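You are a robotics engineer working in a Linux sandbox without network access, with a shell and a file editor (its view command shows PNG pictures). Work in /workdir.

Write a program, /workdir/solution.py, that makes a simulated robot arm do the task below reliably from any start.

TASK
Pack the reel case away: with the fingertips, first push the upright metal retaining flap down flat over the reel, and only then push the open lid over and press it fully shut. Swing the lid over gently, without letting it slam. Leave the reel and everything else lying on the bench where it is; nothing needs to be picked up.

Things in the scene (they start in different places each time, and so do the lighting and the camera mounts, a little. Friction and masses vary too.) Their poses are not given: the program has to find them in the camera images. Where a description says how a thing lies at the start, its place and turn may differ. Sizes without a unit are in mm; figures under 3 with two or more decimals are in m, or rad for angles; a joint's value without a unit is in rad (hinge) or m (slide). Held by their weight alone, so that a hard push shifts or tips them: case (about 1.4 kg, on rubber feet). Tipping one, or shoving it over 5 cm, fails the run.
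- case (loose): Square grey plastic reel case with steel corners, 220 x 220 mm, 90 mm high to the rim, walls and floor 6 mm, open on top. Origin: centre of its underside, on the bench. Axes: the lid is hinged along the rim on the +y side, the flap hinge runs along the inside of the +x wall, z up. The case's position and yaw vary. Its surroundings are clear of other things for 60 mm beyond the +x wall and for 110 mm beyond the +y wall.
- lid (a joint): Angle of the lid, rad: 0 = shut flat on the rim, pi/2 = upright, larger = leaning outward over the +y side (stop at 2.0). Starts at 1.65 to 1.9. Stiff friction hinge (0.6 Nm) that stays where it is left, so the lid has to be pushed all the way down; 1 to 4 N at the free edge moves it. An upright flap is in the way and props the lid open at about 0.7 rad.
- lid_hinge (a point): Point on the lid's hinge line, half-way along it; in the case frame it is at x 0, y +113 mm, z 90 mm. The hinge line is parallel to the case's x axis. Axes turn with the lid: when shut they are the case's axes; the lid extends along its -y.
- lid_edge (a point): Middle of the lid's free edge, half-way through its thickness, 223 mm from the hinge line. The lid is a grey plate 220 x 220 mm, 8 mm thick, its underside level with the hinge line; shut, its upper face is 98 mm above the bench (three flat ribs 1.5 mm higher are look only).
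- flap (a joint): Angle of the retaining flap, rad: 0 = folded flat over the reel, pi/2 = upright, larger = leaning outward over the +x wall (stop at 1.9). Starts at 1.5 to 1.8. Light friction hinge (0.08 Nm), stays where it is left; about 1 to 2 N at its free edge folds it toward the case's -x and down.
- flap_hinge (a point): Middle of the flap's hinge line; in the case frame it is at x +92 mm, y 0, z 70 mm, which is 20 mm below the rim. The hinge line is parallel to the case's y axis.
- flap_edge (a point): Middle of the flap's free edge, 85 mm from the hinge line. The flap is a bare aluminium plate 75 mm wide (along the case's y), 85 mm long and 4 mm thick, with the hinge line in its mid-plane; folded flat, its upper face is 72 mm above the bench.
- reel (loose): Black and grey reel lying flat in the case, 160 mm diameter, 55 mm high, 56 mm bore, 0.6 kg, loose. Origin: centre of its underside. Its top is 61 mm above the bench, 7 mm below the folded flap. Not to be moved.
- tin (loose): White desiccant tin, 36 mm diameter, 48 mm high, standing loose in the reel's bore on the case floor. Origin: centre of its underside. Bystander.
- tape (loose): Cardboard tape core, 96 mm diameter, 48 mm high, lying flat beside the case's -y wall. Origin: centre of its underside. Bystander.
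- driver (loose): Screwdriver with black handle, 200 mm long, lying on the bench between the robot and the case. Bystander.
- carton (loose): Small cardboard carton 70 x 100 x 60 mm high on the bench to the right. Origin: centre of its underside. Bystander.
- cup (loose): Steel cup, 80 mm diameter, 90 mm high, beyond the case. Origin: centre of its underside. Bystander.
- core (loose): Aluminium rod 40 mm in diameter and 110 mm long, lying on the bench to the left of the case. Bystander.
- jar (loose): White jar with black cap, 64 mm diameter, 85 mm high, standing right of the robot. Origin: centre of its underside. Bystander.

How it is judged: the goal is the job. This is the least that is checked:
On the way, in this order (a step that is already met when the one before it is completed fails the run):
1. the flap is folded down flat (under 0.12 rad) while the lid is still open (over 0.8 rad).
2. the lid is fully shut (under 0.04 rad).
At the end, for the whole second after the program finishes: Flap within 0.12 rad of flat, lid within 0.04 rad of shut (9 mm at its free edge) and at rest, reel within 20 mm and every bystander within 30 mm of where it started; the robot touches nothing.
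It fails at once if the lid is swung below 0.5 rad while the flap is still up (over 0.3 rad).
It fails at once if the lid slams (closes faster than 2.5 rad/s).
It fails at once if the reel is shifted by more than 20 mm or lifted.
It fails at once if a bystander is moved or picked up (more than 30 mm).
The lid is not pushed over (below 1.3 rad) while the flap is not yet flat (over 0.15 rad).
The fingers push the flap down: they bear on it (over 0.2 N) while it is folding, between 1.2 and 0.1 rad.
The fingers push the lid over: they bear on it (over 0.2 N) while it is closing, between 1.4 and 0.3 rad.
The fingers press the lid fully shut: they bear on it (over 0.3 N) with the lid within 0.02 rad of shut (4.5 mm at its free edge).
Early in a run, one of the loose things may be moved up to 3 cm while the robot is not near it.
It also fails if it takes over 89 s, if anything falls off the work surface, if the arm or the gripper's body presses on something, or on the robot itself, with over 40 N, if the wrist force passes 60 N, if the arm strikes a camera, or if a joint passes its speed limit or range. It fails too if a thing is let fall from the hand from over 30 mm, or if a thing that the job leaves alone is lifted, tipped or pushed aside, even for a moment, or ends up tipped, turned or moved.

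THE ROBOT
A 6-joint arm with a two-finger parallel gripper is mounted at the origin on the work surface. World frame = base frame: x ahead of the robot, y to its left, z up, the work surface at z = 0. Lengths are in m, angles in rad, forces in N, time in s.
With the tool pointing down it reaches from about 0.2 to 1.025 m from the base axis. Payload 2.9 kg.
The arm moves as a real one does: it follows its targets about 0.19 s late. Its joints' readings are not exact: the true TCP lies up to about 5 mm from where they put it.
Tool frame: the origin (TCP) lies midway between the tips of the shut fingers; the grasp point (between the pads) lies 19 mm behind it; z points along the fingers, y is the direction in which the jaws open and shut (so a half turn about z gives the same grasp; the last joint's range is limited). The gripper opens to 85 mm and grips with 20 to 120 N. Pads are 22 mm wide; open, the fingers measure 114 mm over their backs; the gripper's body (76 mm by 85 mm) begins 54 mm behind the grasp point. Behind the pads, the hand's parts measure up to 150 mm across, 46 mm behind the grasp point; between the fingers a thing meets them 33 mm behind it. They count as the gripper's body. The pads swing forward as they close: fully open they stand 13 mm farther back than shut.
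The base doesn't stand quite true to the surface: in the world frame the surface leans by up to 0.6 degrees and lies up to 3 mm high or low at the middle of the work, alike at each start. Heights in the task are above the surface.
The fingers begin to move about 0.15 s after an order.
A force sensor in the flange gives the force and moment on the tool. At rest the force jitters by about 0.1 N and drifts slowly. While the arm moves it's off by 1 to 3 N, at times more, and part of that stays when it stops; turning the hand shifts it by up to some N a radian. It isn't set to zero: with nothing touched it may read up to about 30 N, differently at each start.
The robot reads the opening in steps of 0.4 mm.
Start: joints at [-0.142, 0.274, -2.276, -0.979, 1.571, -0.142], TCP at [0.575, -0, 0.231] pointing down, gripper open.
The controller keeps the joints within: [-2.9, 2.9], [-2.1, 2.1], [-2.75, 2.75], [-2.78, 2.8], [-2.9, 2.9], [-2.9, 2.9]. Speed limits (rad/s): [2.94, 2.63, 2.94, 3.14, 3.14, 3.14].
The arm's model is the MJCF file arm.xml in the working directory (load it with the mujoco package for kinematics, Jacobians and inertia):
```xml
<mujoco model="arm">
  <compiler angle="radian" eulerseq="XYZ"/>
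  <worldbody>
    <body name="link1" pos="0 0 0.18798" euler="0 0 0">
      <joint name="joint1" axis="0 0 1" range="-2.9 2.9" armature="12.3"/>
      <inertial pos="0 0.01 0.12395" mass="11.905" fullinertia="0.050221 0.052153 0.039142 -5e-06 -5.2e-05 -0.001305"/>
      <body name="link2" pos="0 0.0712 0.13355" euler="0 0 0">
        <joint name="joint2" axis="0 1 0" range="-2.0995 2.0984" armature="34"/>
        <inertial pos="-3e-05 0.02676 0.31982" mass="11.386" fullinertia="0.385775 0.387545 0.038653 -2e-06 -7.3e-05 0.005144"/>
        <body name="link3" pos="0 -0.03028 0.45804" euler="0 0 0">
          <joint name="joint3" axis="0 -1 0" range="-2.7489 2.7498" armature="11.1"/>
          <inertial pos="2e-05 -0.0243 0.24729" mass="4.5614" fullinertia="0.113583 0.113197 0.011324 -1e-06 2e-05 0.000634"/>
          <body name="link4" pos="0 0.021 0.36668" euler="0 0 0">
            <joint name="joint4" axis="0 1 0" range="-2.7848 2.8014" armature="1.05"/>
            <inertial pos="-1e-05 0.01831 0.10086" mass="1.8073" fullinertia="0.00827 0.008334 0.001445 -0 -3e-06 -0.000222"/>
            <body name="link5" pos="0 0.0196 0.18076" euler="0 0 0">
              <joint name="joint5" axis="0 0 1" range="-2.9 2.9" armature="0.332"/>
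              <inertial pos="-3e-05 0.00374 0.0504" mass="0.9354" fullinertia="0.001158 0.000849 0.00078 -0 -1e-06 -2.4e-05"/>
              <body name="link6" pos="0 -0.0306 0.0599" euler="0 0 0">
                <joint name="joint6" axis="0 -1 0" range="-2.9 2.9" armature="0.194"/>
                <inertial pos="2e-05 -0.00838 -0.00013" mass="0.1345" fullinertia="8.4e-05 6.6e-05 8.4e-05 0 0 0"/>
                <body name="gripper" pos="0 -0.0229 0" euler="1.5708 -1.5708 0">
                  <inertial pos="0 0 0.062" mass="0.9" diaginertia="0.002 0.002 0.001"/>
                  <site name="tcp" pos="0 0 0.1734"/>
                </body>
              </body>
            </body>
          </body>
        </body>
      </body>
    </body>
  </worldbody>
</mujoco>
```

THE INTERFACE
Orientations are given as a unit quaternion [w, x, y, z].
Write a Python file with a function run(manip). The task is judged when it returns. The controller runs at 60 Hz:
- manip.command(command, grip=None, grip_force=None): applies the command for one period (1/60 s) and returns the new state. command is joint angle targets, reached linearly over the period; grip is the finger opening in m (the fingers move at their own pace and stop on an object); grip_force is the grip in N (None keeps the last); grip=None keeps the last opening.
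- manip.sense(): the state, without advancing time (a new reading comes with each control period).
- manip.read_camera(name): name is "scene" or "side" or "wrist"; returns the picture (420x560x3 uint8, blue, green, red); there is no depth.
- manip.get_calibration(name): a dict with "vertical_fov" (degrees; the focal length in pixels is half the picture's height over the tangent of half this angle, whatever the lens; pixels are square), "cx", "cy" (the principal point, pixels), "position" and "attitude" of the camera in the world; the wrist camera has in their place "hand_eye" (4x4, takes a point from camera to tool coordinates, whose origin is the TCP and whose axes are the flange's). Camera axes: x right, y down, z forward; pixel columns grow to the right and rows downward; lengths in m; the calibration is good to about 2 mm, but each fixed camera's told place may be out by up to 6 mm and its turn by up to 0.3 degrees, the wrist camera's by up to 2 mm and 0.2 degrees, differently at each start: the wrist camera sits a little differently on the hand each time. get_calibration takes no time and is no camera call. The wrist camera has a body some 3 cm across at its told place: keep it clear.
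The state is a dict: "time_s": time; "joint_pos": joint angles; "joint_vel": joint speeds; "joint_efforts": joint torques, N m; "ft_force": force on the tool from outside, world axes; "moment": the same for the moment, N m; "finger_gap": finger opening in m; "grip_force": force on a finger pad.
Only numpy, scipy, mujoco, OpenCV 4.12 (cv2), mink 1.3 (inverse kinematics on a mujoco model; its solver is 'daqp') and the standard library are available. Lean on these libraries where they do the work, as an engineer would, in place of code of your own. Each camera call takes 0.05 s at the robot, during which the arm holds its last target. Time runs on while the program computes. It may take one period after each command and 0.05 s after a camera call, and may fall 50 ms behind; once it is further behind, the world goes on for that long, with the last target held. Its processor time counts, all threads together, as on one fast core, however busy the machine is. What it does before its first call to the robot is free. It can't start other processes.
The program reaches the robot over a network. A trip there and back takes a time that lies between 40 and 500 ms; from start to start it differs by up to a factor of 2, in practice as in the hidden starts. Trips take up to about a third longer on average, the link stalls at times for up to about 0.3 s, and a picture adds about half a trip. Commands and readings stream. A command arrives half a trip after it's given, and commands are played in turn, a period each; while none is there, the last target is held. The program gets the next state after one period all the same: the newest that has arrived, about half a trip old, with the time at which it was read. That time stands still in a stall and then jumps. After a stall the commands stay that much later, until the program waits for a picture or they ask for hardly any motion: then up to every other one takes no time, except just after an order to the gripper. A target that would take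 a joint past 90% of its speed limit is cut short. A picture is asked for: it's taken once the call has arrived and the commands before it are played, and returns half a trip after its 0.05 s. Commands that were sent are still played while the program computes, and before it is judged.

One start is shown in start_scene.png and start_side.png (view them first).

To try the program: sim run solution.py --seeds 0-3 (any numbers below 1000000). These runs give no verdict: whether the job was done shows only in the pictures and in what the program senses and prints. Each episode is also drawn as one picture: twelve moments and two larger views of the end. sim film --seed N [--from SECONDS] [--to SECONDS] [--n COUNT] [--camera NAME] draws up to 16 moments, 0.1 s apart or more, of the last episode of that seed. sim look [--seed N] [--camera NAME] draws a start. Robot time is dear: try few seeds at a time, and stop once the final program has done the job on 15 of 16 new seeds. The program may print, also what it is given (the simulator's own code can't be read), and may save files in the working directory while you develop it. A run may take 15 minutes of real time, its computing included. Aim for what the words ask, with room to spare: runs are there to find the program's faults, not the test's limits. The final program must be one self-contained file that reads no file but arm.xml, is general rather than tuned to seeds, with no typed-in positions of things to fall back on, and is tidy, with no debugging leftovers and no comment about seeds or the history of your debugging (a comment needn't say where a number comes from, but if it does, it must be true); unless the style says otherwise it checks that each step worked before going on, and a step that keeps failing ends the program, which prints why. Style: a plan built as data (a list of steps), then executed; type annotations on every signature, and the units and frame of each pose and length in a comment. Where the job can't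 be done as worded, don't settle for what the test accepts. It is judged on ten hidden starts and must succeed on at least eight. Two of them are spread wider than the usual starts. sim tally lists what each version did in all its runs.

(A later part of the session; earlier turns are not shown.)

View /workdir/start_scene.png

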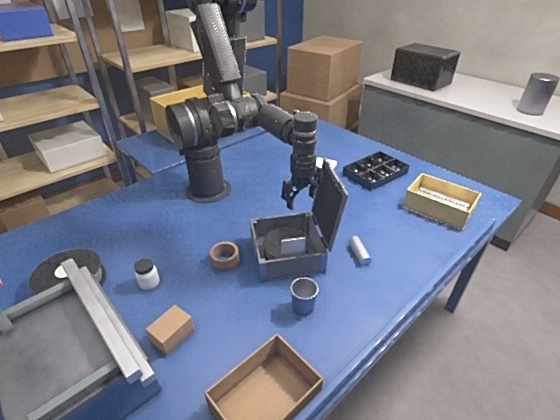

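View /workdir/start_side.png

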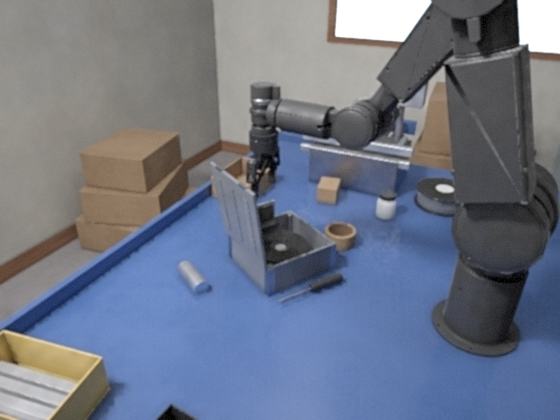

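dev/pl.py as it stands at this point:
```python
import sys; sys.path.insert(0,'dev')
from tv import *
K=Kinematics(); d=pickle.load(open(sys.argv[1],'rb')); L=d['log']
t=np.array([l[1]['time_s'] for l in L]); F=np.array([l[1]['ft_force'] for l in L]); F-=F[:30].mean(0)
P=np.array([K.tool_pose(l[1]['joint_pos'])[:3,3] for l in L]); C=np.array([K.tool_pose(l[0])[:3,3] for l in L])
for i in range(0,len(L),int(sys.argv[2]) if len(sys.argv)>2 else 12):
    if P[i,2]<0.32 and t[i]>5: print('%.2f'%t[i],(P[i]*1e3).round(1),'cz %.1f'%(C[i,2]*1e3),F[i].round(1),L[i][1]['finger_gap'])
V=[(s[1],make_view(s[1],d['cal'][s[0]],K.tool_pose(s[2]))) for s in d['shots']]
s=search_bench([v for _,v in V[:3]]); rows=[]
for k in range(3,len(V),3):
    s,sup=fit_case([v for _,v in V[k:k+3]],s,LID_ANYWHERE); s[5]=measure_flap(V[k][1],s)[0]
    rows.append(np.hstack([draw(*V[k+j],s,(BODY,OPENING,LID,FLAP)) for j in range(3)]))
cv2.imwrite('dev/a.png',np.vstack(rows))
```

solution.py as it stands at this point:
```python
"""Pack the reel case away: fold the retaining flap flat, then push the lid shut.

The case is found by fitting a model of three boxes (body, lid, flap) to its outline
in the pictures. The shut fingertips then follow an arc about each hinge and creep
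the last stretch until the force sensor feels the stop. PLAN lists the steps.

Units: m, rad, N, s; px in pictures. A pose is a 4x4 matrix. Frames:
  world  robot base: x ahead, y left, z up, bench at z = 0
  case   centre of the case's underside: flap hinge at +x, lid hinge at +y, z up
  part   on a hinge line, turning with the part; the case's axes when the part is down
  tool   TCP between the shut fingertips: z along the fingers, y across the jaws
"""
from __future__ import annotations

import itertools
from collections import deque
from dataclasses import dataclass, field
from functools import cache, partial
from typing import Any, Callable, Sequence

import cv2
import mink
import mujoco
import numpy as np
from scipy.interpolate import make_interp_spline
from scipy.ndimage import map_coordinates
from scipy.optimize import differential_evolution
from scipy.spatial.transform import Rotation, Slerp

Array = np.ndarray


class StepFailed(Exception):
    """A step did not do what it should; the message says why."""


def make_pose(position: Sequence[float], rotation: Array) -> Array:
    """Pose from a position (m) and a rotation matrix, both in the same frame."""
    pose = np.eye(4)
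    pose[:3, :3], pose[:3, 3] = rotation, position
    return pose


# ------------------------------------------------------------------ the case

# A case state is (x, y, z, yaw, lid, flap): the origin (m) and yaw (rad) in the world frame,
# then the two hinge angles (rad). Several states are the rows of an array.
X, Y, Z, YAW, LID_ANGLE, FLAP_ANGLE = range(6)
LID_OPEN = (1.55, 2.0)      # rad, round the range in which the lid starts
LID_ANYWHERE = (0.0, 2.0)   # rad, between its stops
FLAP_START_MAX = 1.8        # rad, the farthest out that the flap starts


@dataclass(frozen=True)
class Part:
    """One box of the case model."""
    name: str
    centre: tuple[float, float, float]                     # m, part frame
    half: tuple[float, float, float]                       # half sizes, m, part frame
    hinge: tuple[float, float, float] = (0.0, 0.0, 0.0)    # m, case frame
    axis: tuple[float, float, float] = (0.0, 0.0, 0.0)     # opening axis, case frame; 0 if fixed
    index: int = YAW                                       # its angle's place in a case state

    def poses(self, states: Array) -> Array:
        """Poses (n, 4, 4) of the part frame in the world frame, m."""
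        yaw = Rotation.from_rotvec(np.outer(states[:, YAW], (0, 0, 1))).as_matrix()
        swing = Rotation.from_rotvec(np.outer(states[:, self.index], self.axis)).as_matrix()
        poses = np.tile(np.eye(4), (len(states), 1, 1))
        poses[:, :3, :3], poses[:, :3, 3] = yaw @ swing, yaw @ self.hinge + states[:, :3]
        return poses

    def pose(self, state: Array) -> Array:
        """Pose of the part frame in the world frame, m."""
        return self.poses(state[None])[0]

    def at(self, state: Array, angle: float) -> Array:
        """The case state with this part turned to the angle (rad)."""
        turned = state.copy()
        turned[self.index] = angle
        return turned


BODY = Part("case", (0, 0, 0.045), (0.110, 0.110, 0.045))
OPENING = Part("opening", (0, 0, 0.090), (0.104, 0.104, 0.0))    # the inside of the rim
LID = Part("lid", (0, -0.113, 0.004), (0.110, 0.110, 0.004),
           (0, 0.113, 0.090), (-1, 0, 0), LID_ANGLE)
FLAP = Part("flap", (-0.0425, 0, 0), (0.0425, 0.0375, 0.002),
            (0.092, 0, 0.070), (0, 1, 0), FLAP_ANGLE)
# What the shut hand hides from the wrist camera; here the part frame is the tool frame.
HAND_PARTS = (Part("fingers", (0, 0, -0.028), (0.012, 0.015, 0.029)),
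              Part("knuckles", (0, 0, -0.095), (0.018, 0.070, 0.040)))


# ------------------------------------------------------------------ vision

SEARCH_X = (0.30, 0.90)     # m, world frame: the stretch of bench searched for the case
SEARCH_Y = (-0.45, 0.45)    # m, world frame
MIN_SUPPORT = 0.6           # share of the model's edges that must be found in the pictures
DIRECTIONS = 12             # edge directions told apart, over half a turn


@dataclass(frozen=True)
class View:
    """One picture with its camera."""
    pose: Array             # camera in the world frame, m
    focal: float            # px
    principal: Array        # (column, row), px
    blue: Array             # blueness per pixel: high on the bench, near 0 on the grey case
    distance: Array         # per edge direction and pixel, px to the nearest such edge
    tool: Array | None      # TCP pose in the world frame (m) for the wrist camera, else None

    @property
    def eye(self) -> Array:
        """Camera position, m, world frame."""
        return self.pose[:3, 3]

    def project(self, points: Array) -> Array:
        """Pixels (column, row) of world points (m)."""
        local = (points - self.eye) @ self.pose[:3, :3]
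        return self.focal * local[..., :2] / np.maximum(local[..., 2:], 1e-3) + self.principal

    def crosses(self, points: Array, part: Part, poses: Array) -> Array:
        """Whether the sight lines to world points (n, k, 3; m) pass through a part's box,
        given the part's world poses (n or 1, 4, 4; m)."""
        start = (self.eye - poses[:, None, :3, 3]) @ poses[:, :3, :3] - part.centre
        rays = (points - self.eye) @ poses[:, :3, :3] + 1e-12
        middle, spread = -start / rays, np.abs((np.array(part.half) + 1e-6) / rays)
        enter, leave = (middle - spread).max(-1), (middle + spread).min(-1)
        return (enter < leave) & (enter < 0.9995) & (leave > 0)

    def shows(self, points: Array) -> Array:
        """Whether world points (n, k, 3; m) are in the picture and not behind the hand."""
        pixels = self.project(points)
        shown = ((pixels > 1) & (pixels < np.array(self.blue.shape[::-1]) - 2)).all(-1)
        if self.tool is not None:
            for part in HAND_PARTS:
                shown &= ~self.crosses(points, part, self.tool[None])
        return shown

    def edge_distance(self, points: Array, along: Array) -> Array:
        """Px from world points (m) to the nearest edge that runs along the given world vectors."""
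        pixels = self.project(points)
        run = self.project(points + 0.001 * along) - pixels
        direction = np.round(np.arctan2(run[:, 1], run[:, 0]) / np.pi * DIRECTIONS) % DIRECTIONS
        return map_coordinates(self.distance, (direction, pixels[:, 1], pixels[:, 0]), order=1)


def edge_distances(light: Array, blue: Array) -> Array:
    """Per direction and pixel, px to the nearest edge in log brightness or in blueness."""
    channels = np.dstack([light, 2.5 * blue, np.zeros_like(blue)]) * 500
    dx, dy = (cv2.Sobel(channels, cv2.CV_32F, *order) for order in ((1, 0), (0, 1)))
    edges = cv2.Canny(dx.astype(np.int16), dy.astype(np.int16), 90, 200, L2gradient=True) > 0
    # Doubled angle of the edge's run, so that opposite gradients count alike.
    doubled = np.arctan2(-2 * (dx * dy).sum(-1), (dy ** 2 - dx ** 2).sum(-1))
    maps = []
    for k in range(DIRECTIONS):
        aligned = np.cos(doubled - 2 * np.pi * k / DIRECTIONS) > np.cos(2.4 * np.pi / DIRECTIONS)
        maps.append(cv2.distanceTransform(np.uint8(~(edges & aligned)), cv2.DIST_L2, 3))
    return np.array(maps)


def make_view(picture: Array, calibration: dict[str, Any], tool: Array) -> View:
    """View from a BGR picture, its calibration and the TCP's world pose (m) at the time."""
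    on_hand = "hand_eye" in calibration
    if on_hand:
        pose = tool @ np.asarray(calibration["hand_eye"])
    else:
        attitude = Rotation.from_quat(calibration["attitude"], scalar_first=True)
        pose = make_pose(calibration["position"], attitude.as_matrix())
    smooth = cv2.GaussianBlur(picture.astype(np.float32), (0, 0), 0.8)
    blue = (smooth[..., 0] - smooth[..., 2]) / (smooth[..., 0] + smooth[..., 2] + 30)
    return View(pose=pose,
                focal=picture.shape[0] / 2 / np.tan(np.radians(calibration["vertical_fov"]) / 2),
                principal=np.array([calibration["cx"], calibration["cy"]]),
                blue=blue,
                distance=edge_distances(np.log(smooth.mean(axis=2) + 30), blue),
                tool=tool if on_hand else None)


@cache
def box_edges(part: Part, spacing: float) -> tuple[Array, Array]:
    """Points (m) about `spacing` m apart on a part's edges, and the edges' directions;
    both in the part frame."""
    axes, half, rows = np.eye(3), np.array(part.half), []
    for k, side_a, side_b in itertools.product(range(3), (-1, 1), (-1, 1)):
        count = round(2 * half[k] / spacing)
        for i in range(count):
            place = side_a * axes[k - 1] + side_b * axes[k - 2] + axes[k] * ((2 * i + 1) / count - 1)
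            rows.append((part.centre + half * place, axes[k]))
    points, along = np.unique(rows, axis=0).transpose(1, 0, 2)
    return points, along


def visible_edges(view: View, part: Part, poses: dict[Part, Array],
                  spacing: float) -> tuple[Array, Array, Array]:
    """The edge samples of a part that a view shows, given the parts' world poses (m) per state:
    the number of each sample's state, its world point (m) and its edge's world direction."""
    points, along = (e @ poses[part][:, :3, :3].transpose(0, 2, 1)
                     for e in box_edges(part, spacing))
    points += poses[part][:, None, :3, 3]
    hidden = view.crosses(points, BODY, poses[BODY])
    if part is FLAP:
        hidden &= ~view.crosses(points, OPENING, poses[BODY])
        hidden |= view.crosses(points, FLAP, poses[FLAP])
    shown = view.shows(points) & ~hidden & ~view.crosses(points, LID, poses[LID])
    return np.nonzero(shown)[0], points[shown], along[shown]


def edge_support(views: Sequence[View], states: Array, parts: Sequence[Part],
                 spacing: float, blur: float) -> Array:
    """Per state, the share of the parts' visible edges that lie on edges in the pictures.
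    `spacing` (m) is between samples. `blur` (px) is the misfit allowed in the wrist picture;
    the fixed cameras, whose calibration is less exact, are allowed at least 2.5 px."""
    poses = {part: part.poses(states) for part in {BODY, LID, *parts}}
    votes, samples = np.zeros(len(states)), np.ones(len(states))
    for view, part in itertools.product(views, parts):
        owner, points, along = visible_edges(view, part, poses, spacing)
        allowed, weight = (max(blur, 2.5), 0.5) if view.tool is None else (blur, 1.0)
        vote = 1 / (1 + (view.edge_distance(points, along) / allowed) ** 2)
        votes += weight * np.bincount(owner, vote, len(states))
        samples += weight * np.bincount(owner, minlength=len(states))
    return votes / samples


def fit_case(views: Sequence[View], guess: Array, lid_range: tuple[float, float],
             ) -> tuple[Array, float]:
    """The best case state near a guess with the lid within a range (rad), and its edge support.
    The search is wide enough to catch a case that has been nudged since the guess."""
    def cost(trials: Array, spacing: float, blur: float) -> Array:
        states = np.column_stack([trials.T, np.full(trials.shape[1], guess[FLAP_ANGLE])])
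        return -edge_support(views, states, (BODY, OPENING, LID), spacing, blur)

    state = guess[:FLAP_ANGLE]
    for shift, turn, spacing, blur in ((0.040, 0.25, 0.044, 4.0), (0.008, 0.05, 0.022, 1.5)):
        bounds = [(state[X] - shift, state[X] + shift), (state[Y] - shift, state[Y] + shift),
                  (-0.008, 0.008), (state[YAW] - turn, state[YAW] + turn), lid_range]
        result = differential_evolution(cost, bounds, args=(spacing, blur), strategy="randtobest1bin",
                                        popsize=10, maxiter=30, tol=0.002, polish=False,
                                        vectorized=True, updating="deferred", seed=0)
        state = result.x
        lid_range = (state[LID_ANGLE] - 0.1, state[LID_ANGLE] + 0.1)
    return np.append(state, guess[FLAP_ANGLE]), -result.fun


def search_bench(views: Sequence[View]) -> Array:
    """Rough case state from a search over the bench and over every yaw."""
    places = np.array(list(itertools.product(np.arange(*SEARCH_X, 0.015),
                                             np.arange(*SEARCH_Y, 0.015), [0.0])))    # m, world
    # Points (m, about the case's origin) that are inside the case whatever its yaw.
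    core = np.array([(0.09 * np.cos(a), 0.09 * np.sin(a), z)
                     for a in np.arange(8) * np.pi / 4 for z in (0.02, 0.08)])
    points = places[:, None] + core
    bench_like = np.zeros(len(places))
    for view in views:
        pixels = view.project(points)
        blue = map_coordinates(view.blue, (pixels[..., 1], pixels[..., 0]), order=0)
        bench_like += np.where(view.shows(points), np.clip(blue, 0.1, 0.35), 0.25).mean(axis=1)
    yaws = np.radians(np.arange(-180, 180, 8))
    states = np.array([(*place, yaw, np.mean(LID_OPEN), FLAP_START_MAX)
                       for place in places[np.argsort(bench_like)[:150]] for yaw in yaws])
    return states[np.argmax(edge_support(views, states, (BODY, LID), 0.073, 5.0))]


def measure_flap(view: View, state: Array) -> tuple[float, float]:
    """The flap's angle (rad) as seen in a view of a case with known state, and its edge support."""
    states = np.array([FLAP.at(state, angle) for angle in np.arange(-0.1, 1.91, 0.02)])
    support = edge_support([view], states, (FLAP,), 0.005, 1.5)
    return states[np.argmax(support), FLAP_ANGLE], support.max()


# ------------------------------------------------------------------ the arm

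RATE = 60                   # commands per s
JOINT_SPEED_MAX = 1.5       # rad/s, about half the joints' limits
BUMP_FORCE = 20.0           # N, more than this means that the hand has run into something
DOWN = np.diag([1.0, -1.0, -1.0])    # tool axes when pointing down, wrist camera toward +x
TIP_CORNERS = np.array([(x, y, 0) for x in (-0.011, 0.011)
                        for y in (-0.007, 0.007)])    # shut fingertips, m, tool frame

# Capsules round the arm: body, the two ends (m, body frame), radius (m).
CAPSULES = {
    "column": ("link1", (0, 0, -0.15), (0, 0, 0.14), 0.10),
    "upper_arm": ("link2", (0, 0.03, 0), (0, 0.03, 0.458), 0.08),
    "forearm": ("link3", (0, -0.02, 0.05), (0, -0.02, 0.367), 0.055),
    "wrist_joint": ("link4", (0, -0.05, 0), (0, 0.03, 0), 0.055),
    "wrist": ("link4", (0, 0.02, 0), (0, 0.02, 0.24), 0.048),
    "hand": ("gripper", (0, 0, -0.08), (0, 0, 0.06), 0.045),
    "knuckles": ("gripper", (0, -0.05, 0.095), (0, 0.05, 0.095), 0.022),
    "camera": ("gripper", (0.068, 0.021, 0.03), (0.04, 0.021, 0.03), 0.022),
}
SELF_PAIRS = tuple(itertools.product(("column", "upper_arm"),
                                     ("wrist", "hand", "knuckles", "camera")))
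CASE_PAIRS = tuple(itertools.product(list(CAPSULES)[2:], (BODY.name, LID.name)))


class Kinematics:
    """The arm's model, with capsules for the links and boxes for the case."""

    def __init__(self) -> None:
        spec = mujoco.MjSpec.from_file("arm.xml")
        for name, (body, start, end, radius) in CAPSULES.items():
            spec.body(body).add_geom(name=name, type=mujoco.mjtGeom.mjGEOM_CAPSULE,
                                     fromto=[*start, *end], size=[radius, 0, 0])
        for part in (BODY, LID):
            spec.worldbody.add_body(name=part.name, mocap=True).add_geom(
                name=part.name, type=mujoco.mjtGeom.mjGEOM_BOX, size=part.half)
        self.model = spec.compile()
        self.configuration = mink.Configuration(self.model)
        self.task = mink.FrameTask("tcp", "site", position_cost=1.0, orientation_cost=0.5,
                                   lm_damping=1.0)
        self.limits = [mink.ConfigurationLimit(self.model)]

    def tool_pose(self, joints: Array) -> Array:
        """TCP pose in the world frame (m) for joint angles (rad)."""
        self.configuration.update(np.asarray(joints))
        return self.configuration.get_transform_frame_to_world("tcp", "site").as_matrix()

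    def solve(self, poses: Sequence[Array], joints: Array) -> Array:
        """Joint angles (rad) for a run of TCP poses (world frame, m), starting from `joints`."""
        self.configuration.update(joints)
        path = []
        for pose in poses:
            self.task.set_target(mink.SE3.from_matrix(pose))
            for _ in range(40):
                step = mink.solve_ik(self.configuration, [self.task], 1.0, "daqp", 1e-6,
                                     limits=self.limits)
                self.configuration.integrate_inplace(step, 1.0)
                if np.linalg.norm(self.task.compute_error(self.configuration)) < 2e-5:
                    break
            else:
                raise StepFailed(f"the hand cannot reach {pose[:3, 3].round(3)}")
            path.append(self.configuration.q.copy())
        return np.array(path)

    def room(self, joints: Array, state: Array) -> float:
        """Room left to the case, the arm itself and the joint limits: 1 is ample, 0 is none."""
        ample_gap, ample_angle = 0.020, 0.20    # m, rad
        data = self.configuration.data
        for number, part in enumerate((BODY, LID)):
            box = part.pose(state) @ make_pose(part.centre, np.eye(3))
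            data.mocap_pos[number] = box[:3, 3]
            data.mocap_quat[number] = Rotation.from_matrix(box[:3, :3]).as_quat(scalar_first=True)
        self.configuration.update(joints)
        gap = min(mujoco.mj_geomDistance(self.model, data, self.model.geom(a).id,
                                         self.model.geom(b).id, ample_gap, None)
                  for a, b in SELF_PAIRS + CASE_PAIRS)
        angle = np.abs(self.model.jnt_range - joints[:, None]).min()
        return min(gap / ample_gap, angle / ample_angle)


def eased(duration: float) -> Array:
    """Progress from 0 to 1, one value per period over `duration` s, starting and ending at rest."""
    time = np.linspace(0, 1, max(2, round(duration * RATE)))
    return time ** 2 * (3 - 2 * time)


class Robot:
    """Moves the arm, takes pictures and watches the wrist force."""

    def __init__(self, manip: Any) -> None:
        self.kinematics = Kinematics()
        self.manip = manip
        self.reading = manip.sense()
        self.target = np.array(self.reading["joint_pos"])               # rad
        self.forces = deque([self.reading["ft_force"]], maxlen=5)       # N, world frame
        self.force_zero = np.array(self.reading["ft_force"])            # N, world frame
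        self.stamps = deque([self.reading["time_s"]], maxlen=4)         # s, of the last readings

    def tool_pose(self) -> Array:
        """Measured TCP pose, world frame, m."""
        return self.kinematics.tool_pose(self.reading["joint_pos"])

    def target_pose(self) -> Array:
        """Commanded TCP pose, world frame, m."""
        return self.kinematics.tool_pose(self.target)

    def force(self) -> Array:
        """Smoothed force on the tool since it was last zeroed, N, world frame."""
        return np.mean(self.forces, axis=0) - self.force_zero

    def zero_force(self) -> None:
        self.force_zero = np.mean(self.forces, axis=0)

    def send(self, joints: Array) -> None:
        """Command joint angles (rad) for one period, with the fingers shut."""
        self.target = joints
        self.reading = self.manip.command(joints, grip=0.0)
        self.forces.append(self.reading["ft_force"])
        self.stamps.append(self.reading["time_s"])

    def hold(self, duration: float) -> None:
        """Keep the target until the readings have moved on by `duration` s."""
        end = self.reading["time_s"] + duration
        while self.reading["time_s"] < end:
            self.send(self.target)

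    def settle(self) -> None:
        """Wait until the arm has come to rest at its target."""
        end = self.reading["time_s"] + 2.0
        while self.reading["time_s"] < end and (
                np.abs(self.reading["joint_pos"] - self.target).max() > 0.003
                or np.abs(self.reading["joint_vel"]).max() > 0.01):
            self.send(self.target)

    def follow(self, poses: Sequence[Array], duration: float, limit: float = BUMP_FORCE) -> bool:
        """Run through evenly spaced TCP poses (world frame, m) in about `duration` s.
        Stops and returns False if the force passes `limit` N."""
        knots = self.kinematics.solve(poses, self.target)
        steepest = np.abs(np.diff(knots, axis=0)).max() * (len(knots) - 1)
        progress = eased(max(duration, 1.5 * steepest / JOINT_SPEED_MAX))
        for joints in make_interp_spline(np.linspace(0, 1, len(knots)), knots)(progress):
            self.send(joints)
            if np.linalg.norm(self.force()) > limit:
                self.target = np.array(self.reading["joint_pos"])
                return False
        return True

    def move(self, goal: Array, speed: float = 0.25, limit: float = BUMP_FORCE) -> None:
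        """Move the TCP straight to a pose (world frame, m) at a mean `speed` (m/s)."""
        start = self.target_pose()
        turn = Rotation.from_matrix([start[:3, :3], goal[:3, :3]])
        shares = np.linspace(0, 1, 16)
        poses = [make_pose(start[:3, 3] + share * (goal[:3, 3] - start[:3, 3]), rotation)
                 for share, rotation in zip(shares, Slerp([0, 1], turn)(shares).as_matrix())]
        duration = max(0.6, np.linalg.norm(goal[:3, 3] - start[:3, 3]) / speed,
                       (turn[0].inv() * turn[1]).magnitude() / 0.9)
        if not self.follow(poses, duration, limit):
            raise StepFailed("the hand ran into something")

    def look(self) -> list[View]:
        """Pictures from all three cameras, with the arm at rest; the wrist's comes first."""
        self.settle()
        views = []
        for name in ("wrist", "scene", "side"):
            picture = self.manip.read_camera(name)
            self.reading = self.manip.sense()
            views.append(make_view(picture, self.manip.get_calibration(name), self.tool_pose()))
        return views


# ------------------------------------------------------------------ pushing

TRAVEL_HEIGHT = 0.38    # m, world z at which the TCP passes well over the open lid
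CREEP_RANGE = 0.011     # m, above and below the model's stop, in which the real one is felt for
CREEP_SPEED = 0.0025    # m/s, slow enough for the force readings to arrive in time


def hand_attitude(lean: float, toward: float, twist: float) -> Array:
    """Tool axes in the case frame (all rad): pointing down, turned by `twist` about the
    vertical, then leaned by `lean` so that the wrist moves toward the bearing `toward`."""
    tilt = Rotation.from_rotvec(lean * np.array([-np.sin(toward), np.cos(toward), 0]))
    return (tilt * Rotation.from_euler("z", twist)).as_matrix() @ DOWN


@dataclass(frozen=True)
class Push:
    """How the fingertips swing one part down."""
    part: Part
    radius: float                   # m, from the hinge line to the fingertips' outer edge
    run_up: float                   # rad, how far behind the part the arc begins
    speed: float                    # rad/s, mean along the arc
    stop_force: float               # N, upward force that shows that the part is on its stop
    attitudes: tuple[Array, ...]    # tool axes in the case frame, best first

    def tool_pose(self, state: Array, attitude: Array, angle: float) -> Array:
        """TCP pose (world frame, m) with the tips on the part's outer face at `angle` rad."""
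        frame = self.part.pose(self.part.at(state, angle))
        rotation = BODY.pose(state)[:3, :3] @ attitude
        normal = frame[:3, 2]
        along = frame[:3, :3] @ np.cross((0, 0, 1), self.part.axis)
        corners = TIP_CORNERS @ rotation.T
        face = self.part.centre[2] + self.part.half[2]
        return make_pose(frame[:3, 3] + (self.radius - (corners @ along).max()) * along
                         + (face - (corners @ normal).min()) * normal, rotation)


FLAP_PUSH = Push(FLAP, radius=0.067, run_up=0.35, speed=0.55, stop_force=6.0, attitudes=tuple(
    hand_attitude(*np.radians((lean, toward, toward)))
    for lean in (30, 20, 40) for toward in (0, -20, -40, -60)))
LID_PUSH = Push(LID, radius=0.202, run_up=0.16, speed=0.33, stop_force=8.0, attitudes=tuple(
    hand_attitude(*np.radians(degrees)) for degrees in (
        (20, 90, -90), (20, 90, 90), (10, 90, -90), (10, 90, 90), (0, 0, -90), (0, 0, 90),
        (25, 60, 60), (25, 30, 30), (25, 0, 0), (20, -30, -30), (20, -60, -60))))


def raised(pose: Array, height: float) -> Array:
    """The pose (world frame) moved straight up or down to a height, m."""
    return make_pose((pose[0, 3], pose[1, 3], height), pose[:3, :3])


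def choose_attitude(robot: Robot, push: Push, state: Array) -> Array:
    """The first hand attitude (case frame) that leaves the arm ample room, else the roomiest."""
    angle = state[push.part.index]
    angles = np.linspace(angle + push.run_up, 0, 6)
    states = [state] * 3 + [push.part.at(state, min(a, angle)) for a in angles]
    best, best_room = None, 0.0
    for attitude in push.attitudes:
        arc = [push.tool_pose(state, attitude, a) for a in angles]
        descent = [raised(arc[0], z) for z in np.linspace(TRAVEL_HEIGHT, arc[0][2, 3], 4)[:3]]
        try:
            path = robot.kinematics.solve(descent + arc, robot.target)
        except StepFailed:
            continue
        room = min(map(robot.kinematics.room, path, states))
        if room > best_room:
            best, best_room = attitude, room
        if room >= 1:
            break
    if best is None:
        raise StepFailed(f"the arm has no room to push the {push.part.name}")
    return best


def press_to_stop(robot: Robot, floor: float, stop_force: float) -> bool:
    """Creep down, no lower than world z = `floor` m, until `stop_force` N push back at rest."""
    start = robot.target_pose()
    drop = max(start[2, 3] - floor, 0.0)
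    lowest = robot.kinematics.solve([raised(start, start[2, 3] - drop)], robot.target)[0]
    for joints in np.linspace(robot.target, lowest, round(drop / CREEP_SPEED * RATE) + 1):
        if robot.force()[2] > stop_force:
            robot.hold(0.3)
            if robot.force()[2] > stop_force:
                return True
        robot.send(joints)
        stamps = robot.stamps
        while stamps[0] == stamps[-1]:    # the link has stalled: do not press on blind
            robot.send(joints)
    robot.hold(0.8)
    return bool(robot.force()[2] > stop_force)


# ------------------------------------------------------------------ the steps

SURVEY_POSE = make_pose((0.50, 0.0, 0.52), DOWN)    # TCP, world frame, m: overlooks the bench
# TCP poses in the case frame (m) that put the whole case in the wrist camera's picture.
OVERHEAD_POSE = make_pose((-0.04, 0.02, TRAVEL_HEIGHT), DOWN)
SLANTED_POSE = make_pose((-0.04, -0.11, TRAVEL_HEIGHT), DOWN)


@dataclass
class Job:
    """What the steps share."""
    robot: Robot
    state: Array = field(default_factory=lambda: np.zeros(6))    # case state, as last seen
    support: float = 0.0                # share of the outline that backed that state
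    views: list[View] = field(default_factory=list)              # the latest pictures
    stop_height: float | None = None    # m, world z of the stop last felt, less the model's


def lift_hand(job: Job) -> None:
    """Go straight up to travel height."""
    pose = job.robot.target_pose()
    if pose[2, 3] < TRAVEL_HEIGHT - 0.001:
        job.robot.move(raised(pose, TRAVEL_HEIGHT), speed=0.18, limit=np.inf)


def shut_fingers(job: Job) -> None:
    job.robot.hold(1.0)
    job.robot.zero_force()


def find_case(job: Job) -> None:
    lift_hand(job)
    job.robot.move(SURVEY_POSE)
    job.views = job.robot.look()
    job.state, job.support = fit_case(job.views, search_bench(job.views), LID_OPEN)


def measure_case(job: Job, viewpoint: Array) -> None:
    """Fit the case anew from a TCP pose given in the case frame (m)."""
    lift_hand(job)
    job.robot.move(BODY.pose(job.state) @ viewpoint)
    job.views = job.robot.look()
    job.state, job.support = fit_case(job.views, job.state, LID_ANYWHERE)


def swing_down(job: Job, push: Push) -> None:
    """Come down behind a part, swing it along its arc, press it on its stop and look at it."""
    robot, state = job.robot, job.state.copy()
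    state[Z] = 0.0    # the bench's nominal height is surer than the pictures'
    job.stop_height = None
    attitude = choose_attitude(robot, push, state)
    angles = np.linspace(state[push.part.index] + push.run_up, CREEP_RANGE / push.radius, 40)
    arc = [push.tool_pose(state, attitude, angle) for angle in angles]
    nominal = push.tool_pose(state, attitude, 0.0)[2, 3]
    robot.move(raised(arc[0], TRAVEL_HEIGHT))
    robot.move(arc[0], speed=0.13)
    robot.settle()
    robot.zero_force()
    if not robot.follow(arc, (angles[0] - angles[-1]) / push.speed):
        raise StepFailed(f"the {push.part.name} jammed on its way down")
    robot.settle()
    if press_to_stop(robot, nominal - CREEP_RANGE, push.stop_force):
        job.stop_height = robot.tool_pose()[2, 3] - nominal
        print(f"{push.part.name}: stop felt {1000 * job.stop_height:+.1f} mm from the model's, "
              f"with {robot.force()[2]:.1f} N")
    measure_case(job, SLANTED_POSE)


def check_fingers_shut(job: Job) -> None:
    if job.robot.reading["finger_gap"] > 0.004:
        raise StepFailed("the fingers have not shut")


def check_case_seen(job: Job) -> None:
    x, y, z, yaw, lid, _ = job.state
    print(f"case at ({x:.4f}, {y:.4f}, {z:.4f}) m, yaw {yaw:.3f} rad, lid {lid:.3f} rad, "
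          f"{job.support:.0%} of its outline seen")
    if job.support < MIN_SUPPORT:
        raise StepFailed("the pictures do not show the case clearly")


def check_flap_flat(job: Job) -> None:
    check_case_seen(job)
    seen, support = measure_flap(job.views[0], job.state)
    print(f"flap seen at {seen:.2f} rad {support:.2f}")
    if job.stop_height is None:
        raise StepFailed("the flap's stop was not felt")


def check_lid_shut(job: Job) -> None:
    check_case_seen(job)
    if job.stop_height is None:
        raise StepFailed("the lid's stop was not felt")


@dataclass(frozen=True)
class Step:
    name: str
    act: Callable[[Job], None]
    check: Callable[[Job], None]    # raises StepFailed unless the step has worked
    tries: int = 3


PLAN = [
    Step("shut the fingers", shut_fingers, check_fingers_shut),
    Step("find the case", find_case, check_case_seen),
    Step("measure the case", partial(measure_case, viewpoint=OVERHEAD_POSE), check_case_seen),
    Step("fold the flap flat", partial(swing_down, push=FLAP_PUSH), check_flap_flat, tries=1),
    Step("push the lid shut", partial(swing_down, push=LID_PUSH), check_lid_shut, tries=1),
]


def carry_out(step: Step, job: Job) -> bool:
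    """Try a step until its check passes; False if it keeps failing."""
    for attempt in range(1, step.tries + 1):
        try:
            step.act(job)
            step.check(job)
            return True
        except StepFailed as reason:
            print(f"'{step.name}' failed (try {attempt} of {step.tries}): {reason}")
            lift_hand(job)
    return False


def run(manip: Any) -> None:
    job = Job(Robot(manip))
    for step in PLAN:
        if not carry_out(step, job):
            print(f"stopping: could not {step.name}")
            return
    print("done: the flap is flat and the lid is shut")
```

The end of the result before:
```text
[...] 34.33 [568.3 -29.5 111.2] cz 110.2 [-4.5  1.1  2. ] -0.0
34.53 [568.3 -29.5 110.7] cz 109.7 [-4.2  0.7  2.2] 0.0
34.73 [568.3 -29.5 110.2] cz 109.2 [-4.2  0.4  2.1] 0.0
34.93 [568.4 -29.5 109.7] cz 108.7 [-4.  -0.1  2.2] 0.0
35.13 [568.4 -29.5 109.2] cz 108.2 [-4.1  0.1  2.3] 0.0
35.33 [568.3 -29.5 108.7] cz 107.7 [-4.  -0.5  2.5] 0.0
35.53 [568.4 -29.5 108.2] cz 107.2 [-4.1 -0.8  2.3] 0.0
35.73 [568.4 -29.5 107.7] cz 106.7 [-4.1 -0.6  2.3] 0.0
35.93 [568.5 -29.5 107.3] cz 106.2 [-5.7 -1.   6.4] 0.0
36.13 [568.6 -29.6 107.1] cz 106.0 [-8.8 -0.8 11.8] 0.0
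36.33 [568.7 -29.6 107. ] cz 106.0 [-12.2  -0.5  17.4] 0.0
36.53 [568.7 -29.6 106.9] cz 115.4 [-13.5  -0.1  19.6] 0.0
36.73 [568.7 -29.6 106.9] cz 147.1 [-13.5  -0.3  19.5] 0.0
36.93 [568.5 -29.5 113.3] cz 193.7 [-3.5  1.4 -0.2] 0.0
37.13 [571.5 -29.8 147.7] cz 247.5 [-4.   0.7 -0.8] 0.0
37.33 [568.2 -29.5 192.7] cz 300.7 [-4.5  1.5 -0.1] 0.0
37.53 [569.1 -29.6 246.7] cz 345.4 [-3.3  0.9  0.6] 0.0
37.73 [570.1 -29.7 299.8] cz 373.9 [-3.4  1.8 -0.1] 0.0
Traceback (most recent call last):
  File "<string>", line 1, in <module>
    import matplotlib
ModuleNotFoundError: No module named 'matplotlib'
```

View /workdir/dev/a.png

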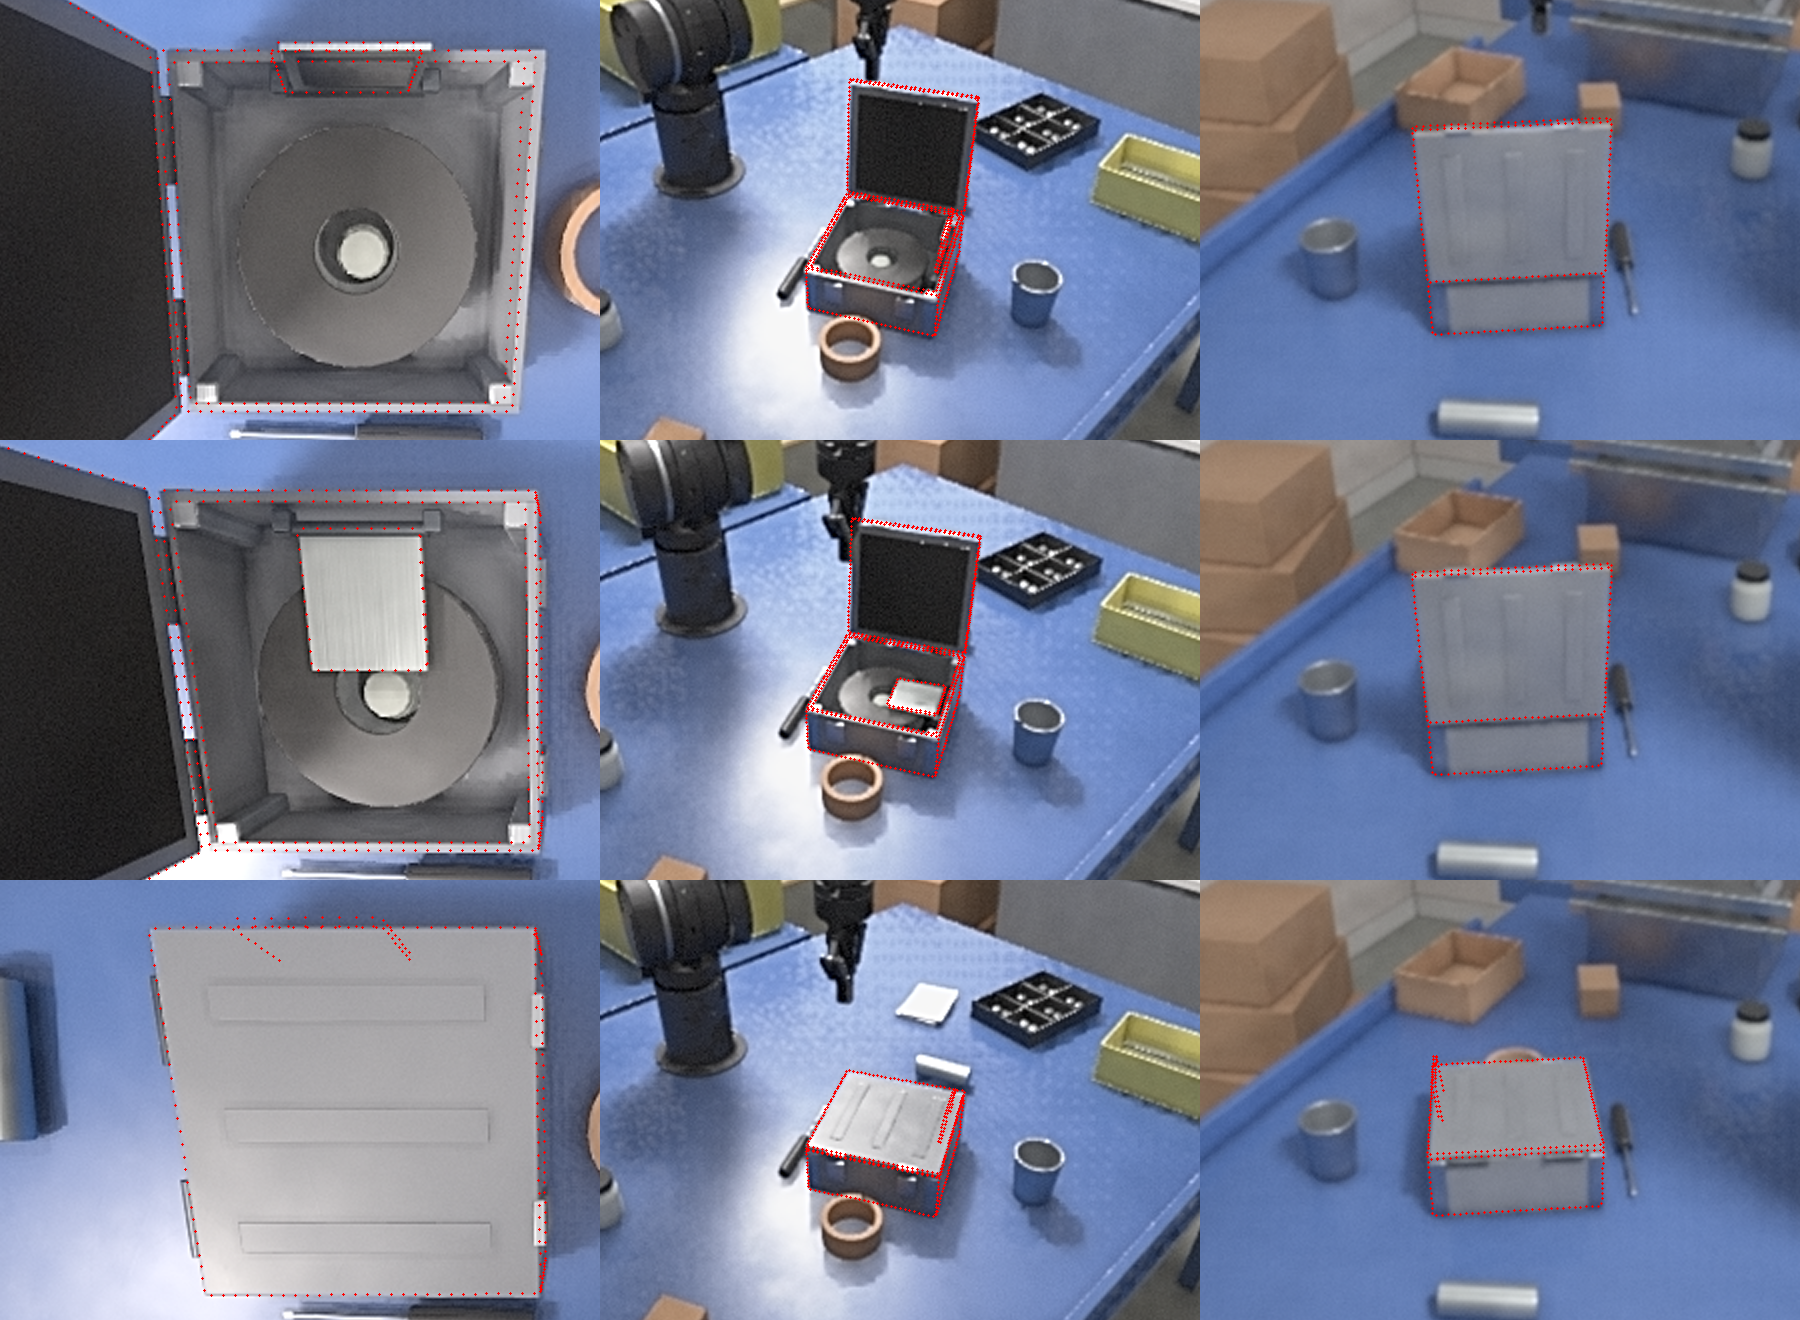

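```bash
cd /workdir; python - <<'E'
s=open('solution.py').read()
a=s.index("def press_to_stop"); 
s=s[:a]+'''def press_to_stop(robot: Robot, floor: float, stop_force: float) -> float | None:
    """Creep down until `stop_force` N push back with the arm held still. Returns the TCP's
    world z (m) there, or None if nothing was felt down to world z = `floor` m."""
    start = robot.target_pose()
    lowest = robot.kinematics.solve([raised(start, floor)], robot.target)[0]
    periods = round(abs(start[2, 3] - floor) / CREEP_SPEED * RATE)
    for joints in np.linspace(robot.target, lowest, periods):
        robot.send(joints)
        while robot.link_stalled():
            robot.send(joints)
        if robot.force()[2] > stop_force:
            robot.hold(0.2)
            if robot.force()[2] > stop_force:
                return robot.tool_pose()[2, 3]
    return None


# ------------------------------------------------------------------ the steps

SURVEY_POSE = make_pose((0.50, 0.0, 0.52), DOWN)    # TCP, world frame, m: overlooks the bench
# TCP poses in the case frame (m) that put the case in the wrist camera's picture.
OVERHEAD_POSE = make_pose((-0.04, 0.02, TRAVEL_HEIGHT), DOWN)
OFF_CENTRE_POSE = make_pose((-0.04, -0.11, TRAVEL_HEIGHT), DOWN)    # shows the flap's slope
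# Largest angles (rad) in the pictures that confirm a part as down, once its stop has been felt.
FLAP_SEEN_FLAT = 0.15
LID_SEEN_SHUT = 0.06


@dataclass
class Job:
    """What the steps share."""
    robot: Robot
    views: list[View] = field(default_factory=list)              # the latest pictures
    state: Array = field(default_factory=lambda: np.zeros(6))    # case state fitted to them
    support: float = 0.0        # share of the model's edges found in them
    case_height: float = 0.0    # m, world z of the case's underside: nominal, then as felt
    stop_felt: bool = False     # whether the last push ended on the part's stop


def shut_fingers(job: Job) -> None:
    job.robot.hold(1.0)
    job.robot.zero_force()


def lift_hand(job: Job) -> None:
    """Go straight up to travel height, easing off slowly from whatever is touched."""
    pose = job.robot.target_pose()
    if pose[2, 3] < TRAVEL_HEIGHT - 0.010:
        job.robot.move(raised(pose, pose[2, 3] + 0.008), speed=0.010, limit=np.inf)
        job.robot.move(raised(pose, TRAVEL_HEIGHT), speed=0.15, limit=np.inf)


def find_case(job: Job) -> None:
    """Search the whole bench for the case."""
    lift_hand(job)
    job.robot.move(SURVEY_POSE)
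    job.views = job.robot.look()
    job.state, job.support = fit_case(job.views, search_bench(job.views), LID_OPEN)


def measure_case(job: Job, viewpoint: Array, lid_range: tuple[float, float]) -> None:
    """Fit the case anew from a TCP pose in the case frame (m), with the lid in a range (rad)."""
    lift_hand(job)
    job.robot.move(BODY.pose(job.state) @ viewpoint)
    job.views = job.robot.look()
    job.state, job.support = fit_case(job.views, job.state, lid_range)


def look_again(job: Job) -> None:
    """Step back and see where the case and its lid now are."""
    measure_case(job, OFF_CENTRE_POSE, LID_ANYWHERE)
    check_case_seen(job)


def swing_down(job: Job, push: Push) -> None:
    """Come down behind a part, swing it along its arc, press it on its stop and look at it."""
    robot, state = job.robot, job.state.copy()
    state[Z] = job.case_height
    attitude = choose_attitude(robot, push, state)
    expected = push.tool_pose(state, attitude, 0.0)[2, 3]    # m, world z of the TCP at the stop
    angles = np.linspace(state[push.part.index] + push.run_up, 0.0, 400)
    arc = [push.tool_pose(state, attitude, angle) for angle in angles]
    arc = [pose for pose in arc if pose[2, 3] >= expected + push.creep][::-4][::-1]

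    robot.move(raised(arc[0], TRAVEL_HEIGHT))
    robot.move(arc[0], speed=0.10)
    robot.settle()
    robot.zero_force()
    if not robot.follow(arc, angles[0] / push.speed):
        raise StepFailed(f"the {push.part.name} jammed on its way down")
    robot.settle()
    felt = press_to_stop(robot, expected - push.creep, push.stop_force)
    job.stop_felt = felt is not None
    if job.stop_felt:
        job.case_height += felt - expected
        print(f"{push.part.name}: stop felt {1000 * (felt - expected):+.1f} mm from where expected")
    look_again(job)


def check_fingers_shut(job: Job) -> None:
    if job.robot.reading["finger_gap"] > 0.004:
        raise StepFailed("the fingers have not shut")


def check_case_seen(job: Job) -> None:
    x, y, z, yaw, lid, _ = job.state
    print(f"case at ({x:.4f}, {y:.4f}, {z:.4f}) m, yaw {yaw:.3f} rad, lid {lid:.3f} rad; "
          f"{job.support:.0%} of its edges found")
    if job.support < MIN_SUPPORT:
        raise StepFailed("the pictures do not show the case clearly")


def check_flap_flat(job: Job) -> None:
    angle = measure_flap(job.views, job.state)
    print(f"flap seen at {angle:.2f} rad")
    if not job.stop_felt:
        raise StepFailed("the flap's stop was not felt")
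    if angle > FLAP_SEEN_FLAT:
        raise StepFailed("the flap does not look flat")


def check_lid_shut(job: Job) -> None:
    if not job.stop_felt:
        raise StepFailed("the lid's stop was not felt")
    if job.state[LID_ANGLE] > LID_SEEN_SHUT:
        raise StepFailed("the lid does not look shut")


@dataclass(frozen=True)
class Step:
    """One entry of the plan. Each of its functions may raise StepFailed."""
    name: str
    act: Callable[[Job], None]
    check: Callable[[Job], None]
    before_retry: Callable[[Job], None] | None = None
    tries: int = 3


PLAN = [
    Step("shut the fingers", shut_fingers, check_fingers_shut),
    Step("find the case", find_case, check_case_seen),
    Step("measure the case", partial(measure_case, viewpoint=OVERHEAD_POSE, lid_range=LID_OPEN),
         check_case_seen, before_retry=find_case),
    Step("fold the flap flat", partial(swing_down, push=FLAP_PUSH),
         check_flap_flat, before_retry=look_again),
    Step("push the lid shut", partial(swing_down, push=LID_PUSH),
         check_lid_shut, before_retry=look_again),
]


def carry_out(step: Step, job: Job) -> bool:
    """Try a step until its check passes; False if it keeps failing."""
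    for attempt in range(1, step.tries + 1):
        try:
            if attempt > 1 and step.before_retry:
                step.before_retry(job)
            step.act(job)
            step.check(job)
            return True
        except StepFailed as reason:
            print(f"'{step.name}' failed (try {attempt} of {step.tries}): {reason}")
    return False


def run(manip: Any) -> None:
    job = Job(Robot(manip))
    for step in PLAN:
        if not carry_out(step, job):
            print(f"stopping: could not {step.name}")
            lift_hand(job)
            return
    print("done: the flap is flat and the lid is shut")
'''
s=s.replace('''CREEP_RANGE = 0.011     # m, above and below the model's stop, in which the real one is felt for
CREEP_SPEED = 0.0025 ''','''CREEP_SPEED = 0.0014 ''')
s=s.replace('''    stop_force: float               # N''','''    creep: float                    # m, how far above and below its expected place to feel for the stop
    stop_force: float               # N''')
s=s.replace("speed=0.55, stop_force=6.0, attitudes=tuple(","speed=0.5, creep=0.014, stop_force=5.0, attitudes=tuple(")
s=s.replace("run_up=0.16, speed=0.33, stop_force=8.0","run_up=0.20, speed=0.3, creep=0.009, stop_force=7.0")
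s=s.replace('''    def zero_force(self)''','''    def link_stalled(self) -> bool:
        """Whether the last few periods have brought no new reading."""
        return self.stamps[0] == self.stamps[-1]

    def zero_force(self)''')
s=s.replace('''def measure_flap(view: View, state: Array) -> tuple[float, float]:
    """The flap's angle (rad) as seen in a view of a case with known state, and its edge support."""''','''def measure_flap(views: Sequence[View], state: Array) -> float:
    """The flap's angle (rad) in views of a case whose state is otherwise known."""''')
s=s.replace('''    support = edge_support([view], states, (FLAP,), 0.005, 1.5)
    return states[np.argmax(support), FLAP_ANGLE], support.max()''','''    return states[np.argmax(edge_support(views, states, (FLAP,), 0.005, 1.5)), FLAP_ANGLE]''')
open('solution.py','w').write(s)
E
sed -i 's/SLANTED_POSE/OFF_CENTRE_POSE/g' dev/tr.py; sed -i 's/measure_flap(V\[k\]\[1\],s)\[0\]/measure_flap([v for _,v in V[k:k+3]],s)/' dev/pl.py
cat solution.py dev/wrap.py > dev/run.py; sim run dev/run.py --seeds 2,11,20,13
```

```text
seed 2: ran (54.56 s, 3.74 s of it while the program computed)
  peaks (forces smoothed over 0.04 s; joint_speed as a share of its limit): {'wrist_N': 22.8, 'joint_speed': 0.43}
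  printed:
    case at (0.4256, -0.1932, 0.0053) m, yaw -0.487 rad, lid 1.760 rad; 78% of its edges found
    case at (0.4239, -0.1924, 0.0063) m, yaw -0.485 rad, lid 1.757 rad; 74% of its edges found
    flap: stop felt +5.3 mm from where expected
    case at (0.4194, -0.1973, 0.0057) m, yaw -0.489 rad, lid 1.813 rad; 77% of its edges found
    flap seen at -0.02 rad
    lid: stop felt +1.2 mm from where expected
    case at (0.4197, -0.1972, 0.0047) m, yaw -0.488 rad, lid 0.013 rad; 70% of its edges found
    done: the flap is flat and the lid is shut
    dev/data/r07494.pkl
seed 11: ran (56.41 s, 3.48 s of it while the program computed)
  peaks (forces smoothed over 0.04 s; joint_speed as a share of its limit): {'wrist_N': 18.59, 'joint_speed': 0.47}
  printed:
    case at (0.5736, 0.0224, 0.0054) m, yaw 0.232 rad, lid 1.684 rad; 78% of its edges found
    case at (0.5738, 0.0226, 0.0063) m, yaw 0.229 rad, lid 1.681 rad; 76% of its edges found
    flap: stop felt +3.9 mm from where expected
    case at (0.5728, 0.0213, 0.0048) m, yaw 0.228 rad, lid 1.700 rad; 77% of its edges found
    flap seen at 0.02 rad
    lid: stop felt +1.8 mm from where expected
    case at (0.5726, 0.0203, 0.0071) m, yaw 0.226 rad, lid -0.010 rad; 75% of its edges found
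    done: the flap is flat and the lid is shut
    dev/data/r61764.pkl
seed 20: ran (59.98 s, 3.75 s of it while the program computed)
  peaks (forces smoothed over 0.04 s; joint_speed as a share of its limit): {'wrist_N': 16.98, 'joint_speed': 0.45}
  printed:
    case at (0.5613, -0.0437, 0.0067) m, yaw 0.460 rad, lid 1.903 rad; 85% of its edges found
    case at (0.5602, -0.0442, 0.0079) m, yaw 0.457 rad, lid 1.927 rad; 82% of its edges found
    flap: stop felt +4.5 mm from where expected
    case at (0.5593, -0.0455, 0.0069) m, yaw 0.458 rad, lid 1.924 rad; 82% of its edges found
    flap seen at 0.00 rad
    lid: stop felt +1.6 mm from where expected
    case at (0.5586, -0.0446, 0.0047) m, yaw 0.459 rad, lid 0.020 rad; 82% of its edges found
    done: the flap is flat and the lid is shut
    dev/data/r36265.pkl
seed 13: ran (58.16 s, 4.02 s of it while the program computed)
  peaks (forces smoothed over 0.04 s; joint_speed as a share of its limit): {'wrist_N': 20.45, 'joint_speed': 0.47}
  printed:
    case at (0.5988, 0.0604, 0.0061) m, yaw -0.290 rad, lid 1.842 rad; 78% of its edges found
    case at (0.5984, 0.0607, 0.0073) m, yaw -0.295 rad, lid 1.838 rad; 76% of its edges found
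    flap: stop felt +3.8 mm from where expected
    case at (0.5979, 0.0600, 0.0055) m, yaw -0.290 rad, lid 1.847 rad; 79% of its edges found
    flap seen at -0.02 rad
    lid: stop felt +1.5 mm from where expected
    case at (0.5978, 0.0602, 0.0053) m, yaw -0.288 rad, lid -0.010 rad; 79% of its edges found
    done: the flap is flat and the lid is shut
    dev/data/r56136.pkl
seed 2 drawn, picture: /workdir/pics/film_8_2.png
seed 11 drawn, picture: /workdir/pics/film_8_11.png
seed 13 drawn, picture: /workdir/pics/film_8_13.png
seed 20 drawn, picture: /workdir/pics/film_8_20.png
4 run
```

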